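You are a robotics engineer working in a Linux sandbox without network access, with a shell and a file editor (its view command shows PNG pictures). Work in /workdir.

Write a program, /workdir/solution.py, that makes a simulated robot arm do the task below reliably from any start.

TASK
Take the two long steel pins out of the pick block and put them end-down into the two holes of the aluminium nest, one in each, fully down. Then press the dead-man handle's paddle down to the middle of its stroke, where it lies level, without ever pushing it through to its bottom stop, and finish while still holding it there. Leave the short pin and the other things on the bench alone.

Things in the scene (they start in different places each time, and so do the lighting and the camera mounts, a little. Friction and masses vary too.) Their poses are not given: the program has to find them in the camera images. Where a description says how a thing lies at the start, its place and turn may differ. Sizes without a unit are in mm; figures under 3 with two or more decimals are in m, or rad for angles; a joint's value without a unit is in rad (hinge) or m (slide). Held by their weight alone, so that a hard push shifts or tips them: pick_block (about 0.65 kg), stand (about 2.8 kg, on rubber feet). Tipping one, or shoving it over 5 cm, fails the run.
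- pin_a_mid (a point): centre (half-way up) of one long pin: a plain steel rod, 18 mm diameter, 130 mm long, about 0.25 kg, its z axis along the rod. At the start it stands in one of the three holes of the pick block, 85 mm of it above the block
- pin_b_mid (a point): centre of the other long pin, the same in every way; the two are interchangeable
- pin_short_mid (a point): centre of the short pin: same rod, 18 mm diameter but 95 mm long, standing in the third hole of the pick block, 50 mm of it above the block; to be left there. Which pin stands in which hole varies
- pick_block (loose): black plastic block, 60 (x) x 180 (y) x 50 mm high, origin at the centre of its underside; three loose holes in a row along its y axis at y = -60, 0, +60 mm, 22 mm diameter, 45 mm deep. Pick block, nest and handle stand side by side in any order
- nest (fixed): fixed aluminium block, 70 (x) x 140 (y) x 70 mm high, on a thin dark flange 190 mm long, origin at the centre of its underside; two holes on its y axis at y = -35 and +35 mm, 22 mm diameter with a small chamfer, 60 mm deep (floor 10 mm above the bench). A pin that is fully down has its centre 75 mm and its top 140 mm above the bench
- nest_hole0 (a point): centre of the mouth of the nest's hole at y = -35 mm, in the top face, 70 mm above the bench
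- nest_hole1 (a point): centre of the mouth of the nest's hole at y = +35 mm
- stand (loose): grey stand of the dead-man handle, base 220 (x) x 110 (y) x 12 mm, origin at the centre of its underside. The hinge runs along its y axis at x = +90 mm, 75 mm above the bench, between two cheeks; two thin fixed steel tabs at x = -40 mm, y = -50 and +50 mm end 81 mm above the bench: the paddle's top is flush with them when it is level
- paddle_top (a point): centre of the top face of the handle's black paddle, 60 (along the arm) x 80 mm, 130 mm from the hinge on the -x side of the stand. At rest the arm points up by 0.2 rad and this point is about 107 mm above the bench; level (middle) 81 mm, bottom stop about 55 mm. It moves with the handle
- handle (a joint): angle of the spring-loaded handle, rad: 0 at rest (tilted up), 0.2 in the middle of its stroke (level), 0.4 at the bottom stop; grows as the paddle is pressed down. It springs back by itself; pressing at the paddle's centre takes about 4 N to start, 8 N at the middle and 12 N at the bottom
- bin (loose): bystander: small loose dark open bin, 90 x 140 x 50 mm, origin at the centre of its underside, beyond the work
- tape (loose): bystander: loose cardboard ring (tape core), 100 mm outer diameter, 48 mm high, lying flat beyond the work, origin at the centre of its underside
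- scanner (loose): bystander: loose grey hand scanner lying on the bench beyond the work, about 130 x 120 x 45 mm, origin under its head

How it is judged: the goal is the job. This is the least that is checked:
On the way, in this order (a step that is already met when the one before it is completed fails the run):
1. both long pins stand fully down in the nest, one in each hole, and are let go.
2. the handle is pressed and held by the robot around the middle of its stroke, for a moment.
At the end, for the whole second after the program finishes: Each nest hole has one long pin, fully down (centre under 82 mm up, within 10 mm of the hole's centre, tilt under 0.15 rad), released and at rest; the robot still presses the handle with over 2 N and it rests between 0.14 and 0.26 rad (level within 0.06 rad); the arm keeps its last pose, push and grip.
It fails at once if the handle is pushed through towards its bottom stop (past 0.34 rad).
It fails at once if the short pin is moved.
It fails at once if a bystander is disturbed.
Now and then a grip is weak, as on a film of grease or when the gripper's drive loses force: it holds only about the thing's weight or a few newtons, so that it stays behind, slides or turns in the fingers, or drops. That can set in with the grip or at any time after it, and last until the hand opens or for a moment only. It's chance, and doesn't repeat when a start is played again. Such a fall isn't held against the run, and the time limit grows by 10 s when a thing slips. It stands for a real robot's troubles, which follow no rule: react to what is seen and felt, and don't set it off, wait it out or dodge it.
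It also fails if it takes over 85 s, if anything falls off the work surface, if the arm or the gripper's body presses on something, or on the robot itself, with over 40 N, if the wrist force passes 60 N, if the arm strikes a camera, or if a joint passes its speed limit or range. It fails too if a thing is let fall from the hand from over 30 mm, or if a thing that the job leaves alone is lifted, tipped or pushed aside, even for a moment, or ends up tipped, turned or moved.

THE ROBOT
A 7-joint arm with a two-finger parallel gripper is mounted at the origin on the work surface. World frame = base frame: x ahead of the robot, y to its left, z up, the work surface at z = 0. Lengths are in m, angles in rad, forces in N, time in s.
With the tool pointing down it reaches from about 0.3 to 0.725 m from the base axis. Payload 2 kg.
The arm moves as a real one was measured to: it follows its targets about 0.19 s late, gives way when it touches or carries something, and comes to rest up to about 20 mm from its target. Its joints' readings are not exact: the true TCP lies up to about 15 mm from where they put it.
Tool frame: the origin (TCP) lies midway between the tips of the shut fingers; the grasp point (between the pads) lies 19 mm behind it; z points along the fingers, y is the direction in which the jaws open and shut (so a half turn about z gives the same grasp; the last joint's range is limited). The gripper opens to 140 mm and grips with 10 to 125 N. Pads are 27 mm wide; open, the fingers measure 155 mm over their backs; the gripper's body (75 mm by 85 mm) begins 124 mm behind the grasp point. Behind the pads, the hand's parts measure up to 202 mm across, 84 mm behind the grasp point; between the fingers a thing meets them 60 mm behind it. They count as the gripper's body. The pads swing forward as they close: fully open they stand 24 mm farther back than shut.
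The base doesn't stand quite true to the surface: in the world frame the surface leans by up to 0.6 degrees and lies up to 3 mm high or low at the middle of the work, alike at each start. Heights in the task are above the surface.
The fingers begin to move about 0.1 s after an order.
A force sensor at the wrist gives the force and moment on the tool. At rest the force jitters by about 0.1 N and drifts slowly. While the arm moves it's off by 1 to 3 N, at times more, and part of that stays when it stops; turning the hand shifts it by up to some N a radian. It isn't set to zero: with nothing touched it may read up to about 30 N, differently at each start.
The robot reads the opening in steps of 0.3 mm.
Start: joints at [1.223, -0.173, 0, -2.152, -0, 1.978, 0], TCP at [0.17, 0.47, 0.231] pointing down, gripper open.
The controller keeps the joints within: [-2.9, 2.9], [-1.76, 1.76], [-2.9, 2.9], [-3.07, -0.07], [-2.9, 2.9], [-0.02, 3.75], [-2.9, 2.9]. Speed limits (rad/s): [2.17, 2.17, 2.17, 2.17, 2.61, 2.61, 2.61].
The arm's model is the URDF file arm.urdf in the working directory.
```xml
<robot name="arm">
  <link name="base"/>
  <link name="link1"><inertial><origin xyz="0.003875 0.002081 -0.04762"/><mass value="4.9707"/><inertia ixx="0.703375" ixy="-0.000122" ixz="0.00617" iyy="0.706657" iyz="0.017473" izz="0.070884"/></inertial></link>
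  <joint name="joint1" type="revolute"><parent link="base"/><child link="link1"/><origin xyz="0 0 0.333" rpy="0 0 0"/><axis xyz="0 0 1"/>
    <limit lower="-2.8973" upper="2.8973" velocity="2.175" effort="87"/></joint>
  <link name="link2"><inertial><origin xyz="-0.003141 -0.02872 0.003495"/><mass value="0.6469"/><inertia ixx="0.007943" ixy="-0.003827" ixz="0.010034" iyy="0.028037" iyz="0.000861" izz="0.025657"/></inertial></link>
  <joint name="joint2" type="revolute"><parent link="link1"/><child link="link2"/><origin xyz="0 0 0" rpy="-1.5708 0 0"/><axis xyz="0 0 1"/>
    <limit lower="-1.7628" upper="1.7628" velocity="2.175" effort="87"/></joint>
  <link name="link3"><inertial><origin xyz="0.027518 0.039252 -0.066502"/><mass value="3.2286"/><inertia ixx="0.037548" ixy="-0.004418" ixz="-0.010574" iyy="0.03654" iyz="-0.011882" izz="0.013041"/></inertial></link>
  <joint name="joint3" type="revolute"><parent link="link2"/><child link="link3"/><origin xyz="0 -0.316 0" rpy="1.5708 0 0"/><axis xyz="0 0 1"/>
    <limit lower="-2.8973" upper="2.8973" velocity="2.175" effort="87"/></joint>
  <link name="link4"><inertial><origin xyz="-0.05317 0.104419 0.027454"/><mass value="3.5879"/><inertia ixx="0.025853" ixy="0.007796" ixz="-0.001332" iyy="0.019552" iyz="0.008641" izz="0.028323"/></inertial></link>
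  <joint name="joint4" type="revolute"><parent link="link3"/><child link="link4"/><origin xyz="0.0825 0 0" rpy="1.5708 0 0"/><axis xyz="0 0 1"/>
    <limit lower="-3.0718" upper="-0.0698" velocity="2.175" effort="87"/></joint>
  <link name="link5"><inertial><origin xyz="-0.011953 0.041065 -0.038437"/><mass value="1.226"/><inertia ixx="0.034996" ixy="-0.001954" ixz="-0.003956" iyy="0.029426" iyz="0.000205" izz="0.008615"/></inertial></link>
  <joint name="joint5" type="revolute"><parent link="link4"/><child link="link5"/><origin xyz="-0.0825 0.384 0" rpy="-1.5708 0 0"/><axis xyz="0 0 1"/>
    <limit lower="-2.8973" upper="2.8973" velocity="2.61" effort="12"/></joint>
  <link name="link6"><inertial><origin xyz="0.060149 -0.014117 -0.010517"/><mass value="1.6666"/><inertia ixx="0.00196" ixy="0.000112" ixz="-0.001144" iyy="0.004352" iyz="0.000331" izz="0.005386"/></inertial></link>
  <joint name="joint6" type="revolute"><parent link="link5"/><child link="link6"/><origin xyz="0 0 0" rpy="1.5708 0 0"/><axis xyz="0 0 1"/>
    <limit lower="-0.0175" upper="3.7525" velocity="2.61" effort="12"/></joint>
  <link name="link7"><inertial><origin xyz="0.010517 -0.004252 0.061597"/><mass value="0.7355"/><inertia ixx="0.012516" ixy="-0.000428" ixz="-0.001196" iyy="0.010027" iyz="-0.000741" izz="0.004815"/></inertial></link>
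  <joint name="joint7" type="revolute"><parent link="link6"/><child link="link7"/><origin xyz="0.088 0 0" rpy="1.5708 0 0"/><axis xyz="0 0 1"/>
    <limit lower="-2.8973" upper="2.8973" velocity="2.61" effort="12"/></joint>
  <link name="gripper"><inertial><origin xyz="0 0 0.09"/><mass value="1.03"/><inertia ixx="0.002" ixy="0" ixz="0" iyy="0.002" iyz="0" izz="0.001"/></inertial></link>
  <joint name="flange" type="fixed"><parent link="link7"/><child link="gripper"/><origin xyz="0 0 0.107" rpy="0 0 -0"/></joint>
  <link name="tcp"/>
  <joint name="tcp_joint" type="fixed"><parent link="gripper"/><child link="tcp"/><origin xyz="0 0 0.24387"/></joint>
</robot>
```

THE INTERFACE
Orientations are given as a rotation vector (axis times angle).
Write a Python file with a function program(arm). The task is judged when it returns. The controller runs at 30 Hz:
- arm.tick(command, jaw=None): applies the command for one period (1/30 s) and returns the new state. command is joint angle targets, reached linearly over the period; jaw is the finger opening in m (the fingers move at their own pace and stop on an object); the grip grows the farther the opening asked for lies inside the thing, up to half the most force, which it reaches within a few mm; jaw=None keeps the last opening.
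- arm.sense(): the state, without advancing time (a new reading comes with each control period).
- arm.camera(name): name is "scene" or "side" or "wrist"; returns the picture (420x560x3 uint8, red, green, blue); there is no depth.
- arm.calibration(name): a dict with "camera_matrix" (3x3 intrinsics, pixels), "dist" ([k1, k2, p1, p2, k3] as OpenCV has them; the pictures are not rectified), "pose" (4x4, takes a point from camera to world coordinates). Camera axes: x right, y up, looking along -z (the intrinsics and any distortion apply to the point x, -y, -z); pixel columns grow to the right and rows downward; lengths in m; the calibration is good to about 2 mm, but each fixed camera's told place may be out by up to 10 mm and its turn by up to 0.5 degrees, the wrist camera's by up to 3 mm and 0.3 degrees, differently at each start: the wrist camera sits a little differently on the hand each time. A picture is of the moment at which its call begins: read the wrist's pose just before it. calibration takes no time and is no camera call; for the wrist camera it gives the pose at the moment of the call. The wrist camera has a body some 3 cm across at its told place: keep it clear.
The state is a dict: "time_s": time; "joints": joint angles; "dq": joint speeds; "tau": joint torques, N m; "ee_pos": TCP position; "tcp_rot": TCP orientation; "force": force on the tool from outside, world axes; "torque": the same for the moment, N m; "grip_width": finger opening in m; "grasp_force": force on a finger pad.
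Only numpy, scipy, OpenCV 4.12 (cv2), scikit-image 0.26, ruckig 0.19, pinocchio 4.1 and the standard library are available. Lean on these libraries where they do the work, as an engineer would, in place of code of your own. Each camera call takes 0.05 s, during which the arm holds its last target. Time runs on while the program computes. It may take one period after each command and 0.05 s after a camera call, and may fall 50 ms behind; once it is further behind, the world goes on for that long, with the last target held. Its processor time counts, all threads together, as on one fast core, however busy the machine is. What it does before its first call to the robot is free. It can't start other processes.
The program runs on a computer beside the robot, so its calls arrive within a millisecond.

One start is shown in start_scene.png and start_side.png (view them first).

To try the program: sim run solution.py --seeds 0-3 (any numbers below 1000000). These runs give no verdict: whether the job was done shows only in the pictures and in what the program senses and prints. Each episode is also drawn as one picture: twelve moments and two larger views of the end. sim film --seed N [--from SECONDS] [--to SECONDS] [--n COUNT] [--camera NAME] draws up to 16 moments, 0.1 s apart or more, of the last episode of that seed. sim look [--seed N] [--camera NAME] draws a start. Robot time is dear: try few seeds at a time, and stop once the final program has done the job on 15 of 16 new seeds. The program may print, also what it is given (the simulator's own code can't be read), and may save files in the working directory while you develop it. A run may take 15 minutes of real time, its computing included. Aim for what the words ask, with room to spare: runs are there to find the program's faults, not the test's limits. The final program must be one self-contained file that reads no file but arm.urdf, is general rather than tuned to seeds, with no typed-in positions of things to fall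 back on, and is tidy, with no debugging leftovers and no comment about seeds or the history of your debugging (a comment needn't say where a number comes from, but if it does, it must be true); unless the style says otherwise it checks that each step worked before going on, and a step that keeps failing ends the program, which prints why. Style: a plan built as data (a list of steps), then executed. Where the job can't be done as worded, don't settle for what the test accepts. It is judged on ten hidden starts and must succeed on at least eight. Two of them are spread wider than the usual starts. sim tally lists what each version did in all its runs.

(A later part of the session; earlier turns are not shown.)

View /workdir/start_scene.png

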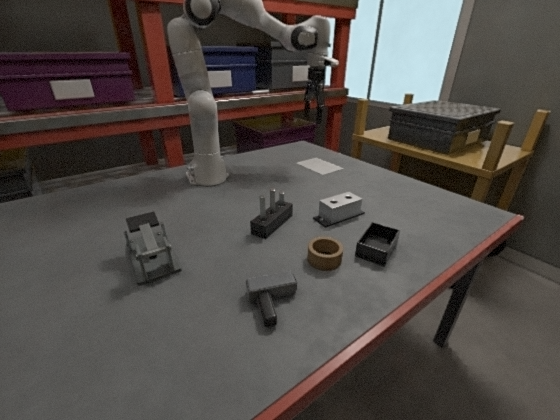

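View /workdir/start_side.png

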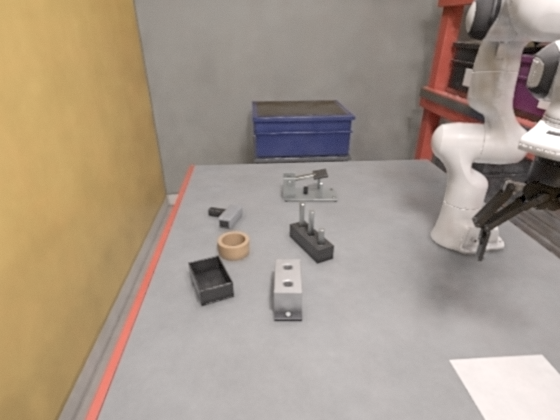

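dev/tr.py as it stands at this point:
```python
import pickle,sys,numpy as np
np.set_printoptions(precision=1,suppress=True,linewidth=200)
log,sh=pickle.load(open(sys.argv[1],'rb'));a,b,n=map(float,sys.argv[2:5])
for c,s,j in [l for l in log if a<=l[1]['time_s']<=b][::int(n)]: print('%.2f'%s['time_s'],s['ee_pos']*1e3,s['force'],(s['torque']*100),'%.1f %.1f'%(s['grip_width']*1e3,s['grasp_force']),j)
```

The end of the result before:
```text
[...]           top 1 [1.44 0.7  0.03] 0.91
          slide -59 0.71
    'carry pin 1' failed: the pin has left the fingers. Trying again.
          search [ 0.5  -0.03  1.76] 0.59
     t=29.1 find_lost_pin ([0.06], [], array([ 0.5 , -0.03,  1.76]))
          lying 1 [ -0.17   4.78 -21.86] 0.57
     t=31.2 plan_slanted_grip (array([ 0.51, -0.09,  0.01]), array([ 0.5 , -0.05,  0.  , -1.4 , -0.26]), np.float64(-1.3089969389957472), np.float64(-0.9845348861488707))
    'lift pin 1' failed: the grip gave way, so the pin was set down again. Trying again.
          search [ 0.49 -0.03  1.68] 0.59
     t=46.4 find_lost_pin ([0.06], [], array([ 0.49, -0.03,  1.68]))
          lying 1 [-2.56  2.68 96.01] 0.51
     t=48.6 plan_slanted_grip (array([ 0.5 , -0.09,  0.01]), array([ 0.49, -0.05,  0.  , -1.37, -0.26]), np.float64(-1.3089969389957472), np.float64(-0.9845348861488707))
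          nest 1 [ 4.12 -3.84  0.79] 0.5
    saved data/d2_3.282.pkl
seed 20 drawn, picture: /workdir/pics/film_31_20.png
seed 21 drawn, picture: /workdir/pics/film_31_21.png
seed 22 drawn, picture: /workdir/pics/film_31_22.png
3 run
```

```bash
cd /workdir; echo 21; python dev/tr.py data/d2_4.793.pkl 15.5 18.5 2;  echo 22; python dev/tr.py data/d2_3.282.pkl 36 39.5 2; echo; python dev/tr.py data/d2_3.282.pkl 60 74 4; echo 18; python dev/tr.py data/f1_4.211.pkl 53 57 3; python - <<'E'
import cv2,numpy as np,pickle
L=lambda f,t:min(pickle.load(open(f'data/{f}.pkl','rb'))[1],key=lambda x:abs(x[1]['time_s']-t))[3][...,::-1]
I=[L('f1_4.211',58),L('f1_4.211',60),L('f1_3.163',55),L('d2_8.409',30.4),L('d2_4.793',37.7),L('d2_3.282',31),L('d2_3.282',58),L('d2_3.282',63),L('d2_3.282',90)]
cv2.imwrite('a.png',np.vstack([np.hstack(I[i:i+3]) for i in (0,3,6)]))
E
```

View /workdir/a.png

View /workdir/pics/film_31_22.png

```text
21
15.52 [ 554.2 -130.7   88.9] [-4.5  4.5 -3.6] [-11.2  -7.1 -25.8] 16.4 60.9 0.008
15.58 [ 554.2 -130.8   95.8] [-4.6  4.7 -3. ] [-10.9  -3.4 -23.9] 16.4 60.9 0.008
15.65 [ 554.1 -130.9  103.4] [-4.5  5.  -2. ] [-12.   -4.5 -24.9] 16.4 60.9 0.008
15.72 [ 553.9 -131.   111. ] [-3.6  4.9 -1.7] [-11.8  -4.8 -25.2] 16.4 60.9 0.008
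15.78 [ 553.8 -131.   118.3] [-4.1  5.3 -2.1] [-11.9  -8.1 -24.1] 16.4 60.9 0.008
15.85 [ 553.5 -131.   125.1] [-4.3  4.9 -1.4] [-11.   -6.9 -24.3] 16.4 60.9 0.008
15.92 [ 553.  -131.   130.5] [-4.8  4.8 -1.2] [-11.6  -5.6 -23.9] 16.4 61.1 0.008
15.98 [ 552.6 -130.9  133.2] [-5.1  4.6 -1. ] [-12.1  -3.8 -24.4] 17.4 18.2 0.008
16.05 [ 552.4 -130.9  133.2] [-4.9  4.7 -3.5] [ -8.9  -7.6 -24.1] 16.1 64.5 0.008
16.12 [ 552.1 -130.8  132.5] [-4.2  4.6 -2.2] [-13.5 -15.2 -23.7] 16.1 62.1 0.008
16.18 [ 551.8 -130.7  131.5] [-4.6  4.7 -1.5] [-11.6  -6.  -23.9] 16.1 62.1 0.008
16.25 [ 551.7 -130.7  128.8] [-4.5  4.9 -1.8] [-11.6  -6.8 -23.5] 16.1 62.1 0.008
16.32 [ 551.7 -130.6  124.2] [-4.2  4.4 -2.5] [-11.8  -6.4 -24.6] 16.1 62.1 0.008
16.38 [ 551.8 -130.6  119.4] [-4.4  4.6 -2.1] [-11.7  -6.6 -24.5] 16.1 62.1 0.008
16.45 [ 551.8 -130.5  114.4] [-5.   4.7 -2.3] [-12.6  -6.2 -24.1] 16.1 62.1 0.008
16.52 [ 551.9 -130.5  109.7] [-4.9  4.4 -2.4] [-12.8  -6.  -24.5] 16.1 62.1 0.008
16.58 [ 552.  -130.5  105. ] [-4.6  4.2 -2.3] [-12.2  -6.3 -24.6] 16.1 62.1 0.008
16.65 [ 552.2 -130.4  100.4] [-4.9  4.7 -2.1] [-13.3  -5.9 -23.8] 16.1 62.1 0.008
16.72 [ 552.4 -130.4   95.8] [-4.9  4.3 -1.9] [-13.1  -5.2 -24.3] 16.1 62.1 0.008
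16.78 [ 552.6 -130.4   91.2] [-4.8  4.4 -2.2] [-14.2  -6.6 -24.8] 16.1 62.1 0.008
16.85 [ 552.8 -130.3   86.7] [-8.   5.5  8.7] [  6.6  49.1 -24.8] 16.1 64.0 0.008
16.92 [ 554.2 -130.7   86.8] [-5.6  4.7  2.1] [ -3.7  28.2 -24.3] 16.1 62.8 0.008
16.98 [ 554.3 -130.7   86.8] [-5.7  4.9 -0.5] [  0.1  35.8 -23.7] 16.1 62.7 0.008
17.05 [ 554.2 -130.7   86.7] [-5.3  4.9  1.4] [ -1.4  24.8 -25.2] 16.1 62.7 0.008
17.12 [ 554.2 -130.7   86.7] [-5.4  5.   2.1] [  1.   19.6 -24.3] 16.1 62.7 0.008
17.18 [ 554.1 -130.7   86.7] [-5.3  5.1  2.4] [  1.7  19.8 -24.1] 16.1 62.7 0.046
17.25 [ 554.  -130.7   86.6] [-5.1  4.8  4.2] [ -0.   14.9 -24.3] 16.1 62.7 0.046
17.32 [ 553.1 -130.5   85.1] [-4.6  4.4 -0.4] [-12.6  -6.7 -25. ] 30.4 0.0 0.046
17.38 [ 551.8 -130.4   82.1] [-5.4  4.5 -1.2] [-11.4  -0.8 -24. ] 45.0 0.0 0.046
17.45 [ 550.8 -130.2   79.6] [-5.   4.4 -1.4] [-13.9  -1.4 -24.5] 46.1 0.0 0.046
17.52 [ 550.3 -130.    78.5] [-4.7  4.6 -1.3] [-12.4  -4.8 -23.9] 46.1 0.0 0.046
17.58 [ 550.7 -130.1   78.8] [-4.7  4.9 -0.8] [-10.   -5.8 -24.6] 46.1 0.0 0.046
17.65 [ 551.3 -130.3   79.3] [-4.6  4.7 -0.6] [-12.6  -6.7 -23.5] 46.1 0.0 0.046
17.72 [ 551.9 -130.4   79.9] [-4.3  4.7 -0.3] [-12.  -10.2 -25.2] 46.1 0.0 0.046
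17.78 [ 552.1 -130.4   80.1] [-4.6  4.6 -0.4] [-13.4 -12.  -25.2] 46.1 0.0 0.046
17.85 [ 552.3 -130.5   80.7] [-5.   4.6 -1.3] [-12.3  -3.3 -25. ] 46.1 0.0 0.046
17.92 [ 553.1 -130.7   82.8] [-5.   4.3 -2.2] [-12.4  -7.9 -25.6] 46.1 0.0 0.046
17.98 [ 553.7 -130.9   88.3] [-4.3  4.5 -2.7] [-12.4  -7.3 -24.3] 46.1 0.0 0.046
18.05 [ 554.1 -131.1   98.5] [-4.4  4.6 -1.6] [-11.6  -7.  -24. ] 46.1 0.0 0.046
18.12 [ 554.3 -131.3  112. ] [-5.1  4.4 -1.5] [-12.3  -7.5 -23.4] 46.1 0.0 0.046
18.18 [ 554.3 -131.5  126.9] [-4.5  5.5 -0.8] [-12.   -8.2 -23.9] 46.1 0.0 0.046
18.25 [ 554.1 -131.4  141.1] [-4.9  4.6  0.9] [-11.   -7.1 -24.3] 46.1 0.0 0.046
18.32 [ 553.5 -131.3  152.7] [-5.   4.7  0.6] [-10.6  -7.5 -24.2] 46.1 0.0 0.046
18.38 [ 552.7 -131.   160.2] [-4.7  4.7  1.4] [ -9.3  -5.4 -25.1] 46.1 0.0 0.046
18.45 [ 551.8 -130.9  162.8] [-4.7  4.7  0.8] [ -9.8  -5.1 -24.4] 46.1 0.0 0.046
22
36.01 [512.2 -50.8   5.9] [-3.2 -7.5 -5.4] [  0.6 109.2 -15. ] 46.1 5.2 0.046
36.08 [512.3 -50.9   6.1] [-3.9 -6.9 -8.3] [ -2.5 134.1 -10. ] 46.1 2.8 0.046
36.14 [512.4 -50.8   6.3] [ -3.5  -6.5 -11.7] [-25.7 103.2 -12.8] 46.1 1.1 0.046
36.21 [512.7 -50.9   6.9] [ -2.4  -6.8 -14. ] [-45.5  49.6 -23. ] 46.1 0.0 0.046
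36.27 [512.9 -50.8   7.6] [ -2.4  -6.9 -13.4] [-44.   47.7 -22.4] 46.1 0.0 0.046
36.34 [512.6 -50.6   7.7] [ -2.4  -6.9 -14.1] [-45.1  50.6 -23.7] 46.1 0.0 0.046
36.41 [512.3 -50.5   7.7] [ -2.4  -6.8 -14.1] [-45.4  48.6 -23. ] 46.1 0.0 0.046
36.48 [512.2 -50.4   7.7] [ -2.4  -7.  -14.1] [-45.5  48.7 -22.3] 46.1 0.0 0.046
36.54 [512.2 -50.4   7.7] [ -2.3  -6.8 -14.1] [-44.7  47.9 -22.9] 46.1 0.0 0.046
36.61 [512.2 -50.4   7.6] [ -2.3  -6.9 -13.9] [-44.9  49.4 -21.9] 46.1 0.0 0.046
36.67 [512.2 -50.5   7.6] [ -2.3  -6.9 -14. ] [-44.6  48.8 -23.5] 46.1 0.0 0.046
36.74 [512.1 -50.5   7.7] [ -2.3  -6.8 -13.9] [-44.4  49.7 -23.3] 46.1 0.0 0.046
36.81 [512.1 -50.6   7.7] [ -2.3  -6.8 -13.9] [-45.1  48.4 -23.5] 46.1 0.0 0.046
36.88 [512.  -50.6   7.8] [ -2.2  -6.7 -14.1] [-45.7  49.  -23.9] 46.1 0.0 0.046
36.94 [512.  -50.7   7.9] [ -2.1  -6.7 -13.8] [-44.6  47.1 -23.7] 46.1 0.0 0.008
37.01 [512.1 -50.7   8.1] [ -2.3  -6.8 -13.9] [-45.2  48.6 -21.9] 46.1 0.0 0.008
37.08 [512.2 -50.8   8.3] [ -1.6  -6.9 -13.3] [-46.8  25.4 -30.3] 32.1 0.2 0.008
37.14 [512.5 -50.8   8.7] [  4.7  -3.8 -15. ] [  59.5 -215.2 -176.5] 16.4 45.5 0.008
37.21 [516.5 -51.2  10.5] [  1.8  -7.4 -15.3] [-94.1 -70.8 -70.3] 14.3 57.8 0.008
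37.27 [516.7 -51.   10.6] [  0.5  -6.4 -16.3] [-57.5 -51.4 -70.9] 14.3 58.2 0.008
37.34 [518.9 -51.3  11.3] [  4.1  -5.  -14.8] [   3.5 -147.7 -121.5] 14.0 57.9 0.008
37.41 [518.8 -51.4  11.2] [  0.6  -6.1 -15.2] [-35.6 -54.3 -76.2] 17.1 13.6 0.008
37.48 [518.7 -51.3  11.5] [  1.1  -6.3 -14.9] [-38.3 -53.4 -73.7] 17.4 11.3 0.008
37.54 [518.5 -51.2  12.3] [  0.8  -6.4 -14. ] [-32.7 -52.  -73.1] 17.4 11.1 0.008
37.61 [518.5 -51.2  12.3] [  0.8  -6.3 -13.9] [-29.6 -53.4 -74.4] 17.4 11.0 0.008
37.67 [518.5 -51.2  12.2] [  1.1  -6.5 -13.7] [-30.1 -55.2 -74.7] 17.4 11.1 0.008
37.74 [518.5 -51.2  12.2] [  0.8  -6.4 -13.7] [-27.2 -56.  -75.9] 17.4 11.2 0.008
37.81 [518.5 -51.2  12.2] [  1.   -6.3 -13.9] [-24.  -57.3 -75.8] 17.4 11.1 0.008
37.88 [518.4 -51.2  12.2] [  1.   -6.3 -14.1] [-23.7 -60.4 -77.1] 17.4 11.1 0.046
37.94 [518.3 -51.2  12.2] [  1.6  -6.3 -13.2] [-23.4 -70.7 -79.6] 17.4 11.1 0.046
38.01 [514.6 -51.   10.9] [ -1.6  -6.8 -13.3] [-41.5  45.  -23.5] 31.4 0.0 0.046
38.08 [509.6 -50.8   8.5] [ -2.4  -6.9 -13.9] [-42.9  43.4 -25.7] 45.4 0.0 0.046
38.14 [506.8 -50.5   6.6] [ -3.6  -7.2 -14.3] [-49.   58.9 -20.5] 46.1 0.0 0.046
38.21 [506.5 -50.5   6. ] [ -2.2  -6.6 -12.2] [-11.8  46.3 -24.4] 46.1 1.1 0.046
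38.27 [506.9 -50.6   6.2] [ -2.7  -6.9 -13.9] [-47.6  50.2 -21.8] 46.1 0.0 0.046
38.34 [507.5 -50.7   6.5] [ -2.3  -6.8 -13.7] [-45.5  45.8 -22.8] 46.1 0.0 0.046
38.41 [508.2 -50.9   6.9] [ -2.4  -6.7 -13.7] [-42.9  44.9 -23.2] 46.1 0.0 0.046
38.48 [508.7 -51.1   7.1] [ -2.1  -6.8 -13.9] [-44.   45.7 -22.5] 46.1 0.0 0.046
38.54 [509.3 -51.2   7.6] [ -2.5  -7.  -14.5] [-46.9  47.3 -22.5] 46.1 0.0 0.046
38.61 [510.4 -51.5   9.6] [ -2.4  -7.1 -15.3] [-49.4  44.  -24.7] 46.1 0.0 0.046
38.67 [510.9 -51.4  15. ] [ -2.1  -7.1 -16.2] [-49.6  46.2 -24. ] 46.1 0.0 0.046
38.74 [511.  -51.3  25.1] [ -2.7  -7.1 -15.6] [-49.   47.7 -22.2] 46.1 0.0 0.046
38.81 [510.9 -51.5  38.5] [ -2.7  -7.2 -14.6] [-47.6  47.5 -23.3] 46.1 0.0 0.046
38.88 [510.8 -51.7  53.4] [ -2.2  -6.8 -13.5] [-45.6  46.5 -24.2] 46.1 0.0 0.046
38.94 [510.7 -51.6  67.9] [ -2.   -7.6 -14. ] [-44.7  46.3 -24. ] 46.1 0.0 0.046
39.01 [510.4 -51.4  81.6] [ -2.6  -6.6 -13.7] [-44.8  48.2 -23.8] 46.1 0.0 0.046
39.08 [509.8 -51.   94.5] [ -2.1  -6.5 -14.1] [-43.6  49.3 -22.8] 46.1 0.0 0.046
39.14 [509.3 -50.7 106.9] [ -2.4  -6.7 -13.9] [-44.3  47.3 -23.9] 46.1 0.0 0.046
39.21 [509.  -50.4 119.3] [ -1.3  -7.  -14.5] [-44.5  48.4 -23.2] 46.1 0.0 0.046
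39.27 [508.8 -50.4 131.9] [ -1.7  -6.6 -13.9] [-43.4  46.7 -22.8] 46.1 0.0 0.046
39.34 [508.7 -50.4 143.9] [ -1.6  -6.8 -13.3] [-41.2  47.  -22.5] 46.1 0.0 0.046
39.41 [508.6 -50.6 153.6] [ -2.5  -6.7 -12.5] [-39.9  46.2 -22.7] 46.1 0.0 0.046
39.48 [508.4 -50.6 159.2] [ -2.6  -7.  -12.6] [-41.4  48.1 -23.7] 46.1 0.0 0.046

60.02 [456.1 261.  241.5] [ -1.6  -8.2 -16.7] [273.9 219.4 -30.8] 14.0 61.7 0.008
60.16 [456.2 260.9 240.7] [ -1.9  -7.4 -16.9] [278.6 220.4 -30.5] 14.0 61.6 0.008
60.29 [456.4 260.7 240. ] [ -1.9  -7.9 -16.8] [277.  221.3 -31.3] 14.0 61.6 0.008
60.42 [456.6 260.8 240.1] [ -1.8  -7.8 -16.9] [278.5 222.6 -29.9] 14.0 61.6 0.008
60.56 [456.8 260.9 240.2] [ -1.6  -7.8 -16.8] [275.9 220.6 -31.5] 14.0 61.6 0.008
60.74 [456.8 261.1 240.3] [ -2.   -7.8 -16.8] [275.  222.2 -32.2] 14.0 61.6 0.008
60.88 [456.7 261.2 240. ] [ -1.9  -7.7 -16.2] [269.1 215.6 -30.5] 14.0 61.6 0.008
61.01 [456.8 261.3 234.3] [ -1.9  -8.  -15.4] [254.8 207.  -31.8] 14.0 61.7 0.008
61.14 [456.7 262.  216.2] [ -2.   -7.4 -15.9] [269.5 218.1 -31.6] 14.0 61.6 0.008
61.27 [456.7 261.8 194.1] [ -1.9  -8.3 -17.4] [280.9 225.2 -32.3] 14.0 61.6 0.008
61.41 [456.9 261.5 175.5] [ -2.1  -8.5 -17.6] [288.3 229.4 -33.6] 14.0 61.6 0.008
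61.54 [457.4 261.9 165.8] [ -1.7  -7.9 -17.9] [291.4 231.9 -31.9] 14.0 61.6 0.008
61.67 [457.5 262.  164.9] [ -1.9  -8.1 -17.4] [280.3 225.6 -35. ] 14.0 61.6 0.008
61.81 [457.5 262.  164.8] [ -2.   -7.7 -16.8] [275.1 221.  -32.1] 14.0 61.6 0.008
61.94 [457.5 262.  164.4] [ -1.8  -8.  -16.6] [274.7 222.  -32.8] 14.0 61.6 0.008
62.08 [457.5 261.9 164.4] [ -2.   -7.8 -16.8] [275.7 221.8 -33.7] 14.0 61.6 0.008
62.21 [457.5 261.9 164.4] [ -1.8  -7.8 -16.7] [275.8 220.7 -32.1] 14.0 61.6 0.008
62.34 [457.5 261.9 164.4] [ -1.9  -7.9 -16.8] [275.7 222.4 -31.8] 14.0 61.6 0.008
62.48 [457.4 261.9 164.4] [ -1.8  -7.8 -16.9] [276.3 222.3 -31.9] 14.0 61.6 0.008
62.61 [457.4 261.8 164.4] [ -2.1  -7.8 -16.9] [276.6 221.3 -32.4] 14.0 61.6 0.008
62.79 [457.4 261.9 164.3] [ -1.9  -7.8 -16.6] [273.8 220.6 -32.4] 14.0 61.6 0.008
62.92 [458.3 261.4 162.1] [ -2.1  -7.4 -16. ] [268.2 218.1 -33.7] 14.0 61.6 0.008
63.06 [461.4 259.  157.1] [ -2.2  -8.4 -14.5] [194.9 174.9 -43.9] 14.0 61.9 0.008
63.19 [462.2 258.5 157.4] [ -1.9  -7.7 -16.3] [260.4 213.4 -36. ] 14.0 61.8 0.008
63.33 [462.3 258.5 157.4] [ -2.   -7.8 -15.9] [250.4 208.2 -36.5] 14.0 61.8 0.008
63.46 [462.3 258.5 157.4] [ -1.9  -7.8 -15.8] [248.8 205.1 -35.7] 14.0 61.8 0.008
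63.59 [462.3 258.5 157.3] [ -2.   -7.6 -15.8] [245.8 205.1 -37.4] 14.0 61.8 0.008
63.73 [462.3 258.6 157.3] [ -2.2  -7.8 -15.8] [242.4 204.7 -38.4] 14.0 61.8 0.008
63.86 [462.3 258.5 157.2] [ -1.9  -7.7 -15. ] [226.9 190.6 -33.8] 14.0 61.8 0.008
63.99 [462.3 258.6 156.8] [ -3.2  -7.2 -11. ] [110.6 125.  -53.3] 14.0 61.9 0.008
64.12 [462.5 258.7 156.9] [ -2.7  -8.2 -13. ] [161.4 161.5 -60.9] 14.0 61.9 0.008
64.31 [462.7 258.7 157.3] [ -2.   -7.9 -15.3] [231.  194.7 -37.2] 14.0 61.7 0.008
64.44 [462.7 258.7 157.6] [ -1.9  -8.  -16.7] [275.8 222.2 -33. ] 14.0 61.6 0.008
64.58 [462.3 258.8 157.8] [ -2.   -7.6 -16.9] [278.6 223.2 -32.5] 14.0 61.7 0.008
64.71 [462.3 258.5 157.6] [ -2.1  -8.2 -16.2] [265.3 217.6 -38.3] 14.0 61.7 0.008
64.84 [463.3 259.  157.5] [ -1.8  -8.  -15.9] [251.  208.5 -39.1] 14.0 61.7 0.008
64.97 [463.9 259.5 157.5] [ -2.   -7.7 -16. ] [255.  210.  -35.4] 14.0 61.7 0.008
65.11 [464.1 259.4 157.4] [ -2.2  -7.8 -15.6] [236.5 198.9 -37.2] 14.0 61.7 0.008
65.24 [464.2 259.5 157.4] [ -2.2  -7.8 -15.5] [230.5 198.7 -41.8] 14.0 61.7 0.008
65.38 [464.2 259.5 157.4] [ -2.2  -7.9 -15.4] [231.7 197.2 -41.4] 14.0 61.7 0.008
65.51 [464.4 259.5 157.3] [ -2.1  -7.7 -15.1] [223.7 191.6 -41.1] 14.0 61.7 0.008
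65.64 [464.8 259.4 156.9] [ -3.1  -7.3 -10.5] [100.2 119.8 -57. ] 14.0 61.8 0.008
65.78 [465.5 259.3 157. ] [ -2.2  -8.  -12.7] [153.1 152.5 -50.2] 14.0 61.9 0.008
65.91 [465.7 259.2 157.3] [ -2.2  -7.8 -14.6] [209.8 185.4 -41.9] 14.0 61.7 0.008
66.04 [465.8 259.2 157.2] [ -1.9  -7.8 -14.4] [204.6 179.8 -40.4] 14.0 61.8 0.008
66.17 [465.7 259.3 157.2] [ -1.9  -7.8 -14.3] [200.8 173.2 -33.6] 14.0 61.8 0.008
66.31 [465.7 259.3 157.2] [ -1.8  -7.8 -14.2] [197.5 169.4 -31.2] 14.0 61.7 0.008
66.44 [465.6 259.3 157.2] [ -1.5  -7.7 -14.4] [203.4 170.8 -26.2] 14.0 61.7 0.008
66.58 [465.5 259.4 157.2] [ -1.4  -7.9 -14.4] [200.6 166.  -21.5] 14.0 61.7 0.008
66.76 [465.4 259.4 157.1] [ -1.2  -7.7 -14.3] [199.5 164.2 -20. ] 14.0 61.7 0.008
66.89 [465.3 259.4 157.5] [ -1.5  -7.9 -16.2] [251.5 203.5 -28.6] 14.0 61.7 0.008
67.03 [464.9 259.6 157.4] [ -1.4  -7.8 -15.5] [236.3 191.6 -25.6] 14.0 61.7 0.008
67.16 [464.6 260.1 157.3] [ -1.2  -8.  -15.3] [227.6 190.2 -28.7] 14.0 61.7 0.008
67.29 [463.7 261.1 157.4] [ -1.9  -7.8 -15.6] [237.2 197.5 -32.5] 14.0 61.7 0.008
67.42 [463.6 261.2 157.3] [ -1.5  -7.9 -15.4] [229.6 189.4 -27.7] 14.0 61.7 0.008
67.56 [463.4 261.3 157.3] [ -1.4  -7.7 -15.3] [229.1 188.  -26.6] 14.0 61.7 0.008
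67.69 [463.3 261.4 157.3] [ -1.5  -8.1 -14.9] [213.5 182.5 -32.7] 14.0 61.7 0.008
67.83 [463.3 261.4 157.2] [ -1.4  -8.1 -14.9] [211.3 180.7 -33.3] 14.0 61.7 0.008
67.96 [463.3 261.4 157.2] [ -1.6  -8.1 -14.7] [209.4 179.4 -33.5] 14.0 61.7 0.008
68.09 [463.4 261.5 156.8] [ -2.8  -7.4 -10.5] [ 95.9 122.8 -61.9] 14.0 61.9 0.008
68.22 [463.4 261.8 157. ] [ -1.6  -7.5 -13.6] [178.6 162.7 -38.5] 14.0 61.7 0.008
68.41 [463.4 261.6 157.1] [ -1.5  -7.7 -14.8] [214.3 175.4 -21.4] 14.0 61.7 0.008
68.54 [463.4 261.7 157.5] [ -1.5  -7.8 -16.6] [261.5 212.4 -30.2] 14.0 61.6 0.008
68.67 [463.2 262.  157.4] [ -1.8  -7.9 -15.6] [241.4 196.6 -29.5] 14.0 61.7 0.008
68.81 [462.7 262.  157.2] [ -1.2  -7.5 -14.5] [211.4 169.4 -13.8] 14.0 61.7 0.008
68.94 [461.7 262.  157.2] [ -1.7  -8.  -14.7] [207.4 172.8 -25.4] 14.0 61.8 0.008
69.08 [461.2 261.8 157.2] [ -1.4  -7.7 -14.2] [209.5 172.2 -21.3] 14.0 61.7 0.008
69.21 [461.2 261.7 157.1] [ -1.5  -7.2 -13.9] [200.1 160.2 -12.7] 14.0 61.7 0.008
69.34 [461.1 261.7 157.1] [ -1.3  -7.1 -13.8] [198.  157.3  -9.1] 14.0 61.7 0.008
69.47 [461.1 261.7 157.1] [ -1.3  -7.1 -13.6] [194.5 153.9 -10.4] 14.0 61.8 0.008
69.61 [461.1 261.6 157.1] [ -1.4  -6.9 -13.4] [186.1 147.1  -5.4] 14.0 61.8 0.008
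69.74 [460.7 261.4 156.8] [ -1.3  -6.8 -10.8] [120.8  97.6  -0. ] 14.0 61.9 0.008
69.88 [460.4 261.7 156.7] [ -1.1  -6.8 -11.7] [121.3  97.5  10.2] 14.0 61.8 0.008
70.01 [460.3 261.4 157.1] [ -1.2  -7.4 -14. ] [198.9 157.6 -10.4] 14.0 61.7 0.008
70.14 [460.2 261.1 157. ] [ -1.2  -7.3 -13.6] [189.6 152.2 -11.8] 14.0 61.7 0.008
70.33 [460.2 261.  157. ] [ -1.4  -7.2 -13.2] [182.2 143.9  -8. ] 14.0 61.7 0.008
70.46 [460.  261.1 157.4] [ -1.7  -7.5 -15.7] [251.9 201.  -25.1] 14.0 61.6 0.008
70.59 [459.6 260.6 157.4] [ -1.7  -7.7 -15.9] [253.3 205.7 -31.2] 14.0 61.7 0.008
70.72 [459.1 259.4 157.1] [ -1.8  -7.  -13.7] [195.5 158.3 -15. ] 14.0 61.7 0.008
70.86 [458.5 257.9 157.3] [ -1.8  -7.8 -15.4] [244.7 197.7 -29.8] 14.0 61.7 0.008
70.99 [458.5 257.9 157.2] [ -2.   -7.6 -15.3] [234.4 193.2 -32.8] 14.0 61.7 0.008
71.12 [458.5 257.9 157.2] [ -2.1  -7.7 -15.3] [232.6 195.6 -35.4] 14.0 61.7 0.008
71.26 [458.5 257.8 157.2] [ -2.1  -7.7 -15.2] [230.2 195.6 -39.2] 14.0 61.7 0.008
71.39 [458.5 257.9 157.2] [ -2.1  -7.7 -15.2] [228.4 194.1 -40.1] 14.0 61.7 0.008
71.53 [458.5 257.9 157.2] [ -2.1  -7.7 -14.9] [222.7 192.5 -41.8] 14.0 61.7 0.008
71.66 [458.5 257.7 156.7] [ -2.5  -6.5 -10.2] [ 97.3 103.4 -32.4] 14.0 61.8 0.008
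71.79 [458.6 257.5 156.9] [ -2.5  -7.4 -12.6] [159.2 149.8 -44.4] 14.0 61.9 0.008
71.92 [458.9 257.4 157.1] [ -2.3  -7.4 -14.2] [208.3 179.  -38.1] 14.0 61.7 0.008
72.06 [459.1 257.2 157.1] [ -2.2  -7.3 -14.1] [201.8 173.  -32.9] 14.0 61.8 0.008
72.19 [459.1 257.2 157.1] [ -2.1  -7.5 -14.1] [202.6 175.9 -36. ] 14.0 61.8 0.008
72.33 [459.1 257.3 157.1] [ -2.2  -7.5 -14.1] [199.2 174.5 -39.1] 14.0 61.8 0.008
72.46 [459.1 257.3 157.1] [ -2.2  -7.6 -14. ] [197.  174.6 -41.8] 14.0 61.8 0.008
72.59 [459.2 257.3 157.1] [ -2.4  -7.6 -13.9] [193.6 175.2 -44.7] 14.0 61.8 0.008
72.78 [459.2 257.3 157.1] [ -2.4  -7.7 -14. ] [190.2 174.5 -48.4] 14.0 61.8 0.008
72.91 [459.1 257.6 157.5] [ -1.7  -7.8 -16.7] [268.3 215.4 -28.8] 14.0 61.6 0.008
73.04 [458.6 257.9 157.4] [ -1.9  -7.7 -16.4] [261.1 210.9 -32.5] 14.0 61.7 0.008
73.17 [458.9 257.7 157.2] [ -2.5  -7.3 -14.4] [214.6 185.7 -43.4] 14.0 61.7 0.008
73.31 [461.  256.9 157.1] [ -2.   -7.5 -14.1] [196.4 169.8 -34.6] 14.0 61.7 0.008
73.44 [461.3 256.7 157.2] [ -2.3  -7.5 -14.1] [200.9 174.4 -35.7] 14.0 61.7 0.008
73.58 [461.4 256.6 157.2] [ -2.3  -7.6 -14.1] [201.2 177.2 -38. ] 14.0 61.7 0.008
73.71 [461.5 256.6 157.2] [ -2.2  -7.3 -14.4] [211.6 179.6 -34.9] 14.0 61.7 0.008
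73.84 [461.5 256.5 157.2] [ -2.3  -7.3 -14.4] [210.1 180.2 -35.1] 14.0 61.7 0.008
73.97 [461.5 256.5 157.2] [ -2.5  -7.5 -14.2] [206.8 178.7 -37.8] 14.0 61.7 0.008
18
53.02 [539.3 279.8 131.7] [-4.  -7.1 -4.1] [-4.3  7.8 20.9] 16.4 60.8 0.008
53.12 [539.4 279.6 141.1] [-4.7 -6.7 -5.2] [-4.4 10.2 21.1] 16.4 60.8 0.008
53.22 [539.4 279.6 161.3] [-4.7 -6.3 -3.5] [-4.9  9.1 21.7] 16.4 60.8 0.008
53.32 [539.3 279.6 187.2] [-3.6 -6.9 -1.1] [-4.1  8.  21.2] 16.4 60.8 0.008
53.42 [538.7 279.3 211.8] [-3.1 -7.1 -0.4] [-3.6  8.6 20.9] 16.4 60.8 0.008
53.52 [537.6 279.  228.4] [-4.1 -7.2  0.1] [-5.6 11.  21.8] 16.4 60.8 0.008
53.62 [536.9 278.9 233.5] [-4. -7. -1.] [-2.7  9.1 22. ] 16.4 60.8 0.008
53.72 [536.5 278.6 232. ] [-4.3 -7.2 -2.4] [-2.9  7.6 21.7] 16.4 60.8 0.008
53.82 [536.4 278.6 231.3] [-4.3 -7.4 -2.3] [-5.3 13.3 22. ] 16.4 60.8 0.008
53.92 [537.1 279.  232.3] [-4.3 -7.3 -2.2] [-3.9 11.3 22.1] 16.4 60.8 0.008
54.02 [537.7 279.3 233.2] [-4.  -7.1 -2.1] [-1.9  6.3 20.6] 16.4 60.8 0.008
54.12 [537.7 279.3 233.4] [-4.1 -7.1 -2.2] [-4.8 11.1 21.4] 16.4 60.8 0.008
54.27 [537.7 279.3 233.4] [-4.4 -7.  -2.4] [-6.  10.6 20.6] 16.4 60.8 0.008
54.37 [537.8 278.8 233.5] [-4.  -5.9 -2.1] [15.3  9.6 21.9] 16.4 60.8 0.008
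54.47 [537.2 272.6 233.7] [-3.9 -4.5 -1.1] [29.6 10.1 24.7] 16.4 60.8 0.008
54.57 [535.8 256.4 233.8] [-3.8 -4.9 -2.4] [27.7  9.7 25.3] 16.4 60.8 0.019
54.67 [534.7 230.7 235.4] [-3.1 -5.6  0.7] [21.4 13.1 25.8] 18.8 0.0 0.008
54.77 [531.4 196.  234.8] [-2.2 -5.3 -2.6] [17.3  3.8 26.1] 12.2 61.6 0.008
54.87 [527.3 156.2 234.2] [-3.1 -5.9 -2.9] [-3.9 16.4 24.9] 12.2 61.6 0.008
54.97 [523.4 116.2 234.6] [-2.8 -6.6 -2.1] [-6.  16.4 25.4] 12.2 61.6 0.008
55.07 [519.3  77.2 235.3] [-2.8 -6.  -2.4] [-0.4 16.4 24.8] 12.2 61.6 0.008
55.17 [515.3  38.2 235.9] [-3.5 -6.  -1.9] [ 4.7 17.9 22.6] 12.2 61.6 0.008
55.27 [511.2  -1.5 236.1] [-3.3 -6.1 -2.5] [ 7.1 17.7 19.5] 12.2 61.6 0.008
55.37 [506.8 -42.2 236.1] [-2.3 -6.8 -1.8] [ 8.1 18.  16.9] 12.2 61.6 0.008
55.47 [501.8 -83.1 235.9] [-2.3 -6.8 -2.1] [ 2.2 16.7 11.9] 12.2 61.6 0.008
55.57 [ 496.8 -123.3  236.1] [-1.6 -7.6 -3. ] [ 9.5 22.7  6. ] 12.2 61.6 0.008
55.67 [ 493.4 -163.4  236.7] [-1.1 -7.3 -1.7] [13.3 16.9  2.4] 12.2 61.6 0.008
55.77 [ 490.4 -203.5  237.1] [-2.1 -9.  -2.6] [ 2.2 13.9 -4.9] 12.2 61.6 0.008
55.87 [ 486.9 -240.6  237.1] [-1.4 -9.9 -2.8] [-14.2  15.2 -11.2] 12.2 61.6 0.008
55.97 [ 483.4 -269.8  236.8] [ -0.9 -10.4  -2.2] [-20.7  14.8 -16.2] 12.2 61.6 0.008
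56.07 [ 480.7 -289.5  236.7] [-2.1 -9.4 -1.6] [-16.6  15.8 -17.5] 12.2 61.6 0.008
56.17 [ 479.1 -300.   236.9] [-1.9 -9.4 -2. ] [-14.9  14.7 -18.7] 12.2 61.6 0.008
56.27 [ 478.6 -302.9  237.3] [-1.8 -8.6 -2.3] [  3.2  15.  -16.9] 12.2 61.6 0.008
56.37 [ 478.8 -302.8  237.5] [-1.6 -7.6 -2.3] [ 17.4   7.5 -15.3] 12.2 61.6 0.008
56.47 [ 478.7 -303.2  237.4] [-1.5 -7.7 -2.1] [ 14.4   9.6 -16.6] 12.2 61.6 0.008
56.57 [ 478.5 -303.9  237.1] [-1.9 -8.3 -2.1] [  8.7  13.4 -17.1] 12.2 61.6 0.008
56.67 [ 478.7 -304.   236.9] [-1.8 -8.3 -2.2] [ 11.2  11.5 -17.3] 12.2 61.6 0.008
56.82 [ 478.9 -304.1  236.8] [-1.7 -7.9 -2. ] [ 14.4  11.4 -16. ] 12.2 61.6 0.046
56.92 [ 478.9 -304.1  236.5] [-2.  -8.1  0.3] [ 12.8  10.8 -17. ] 26.5 0.0 0.046
```

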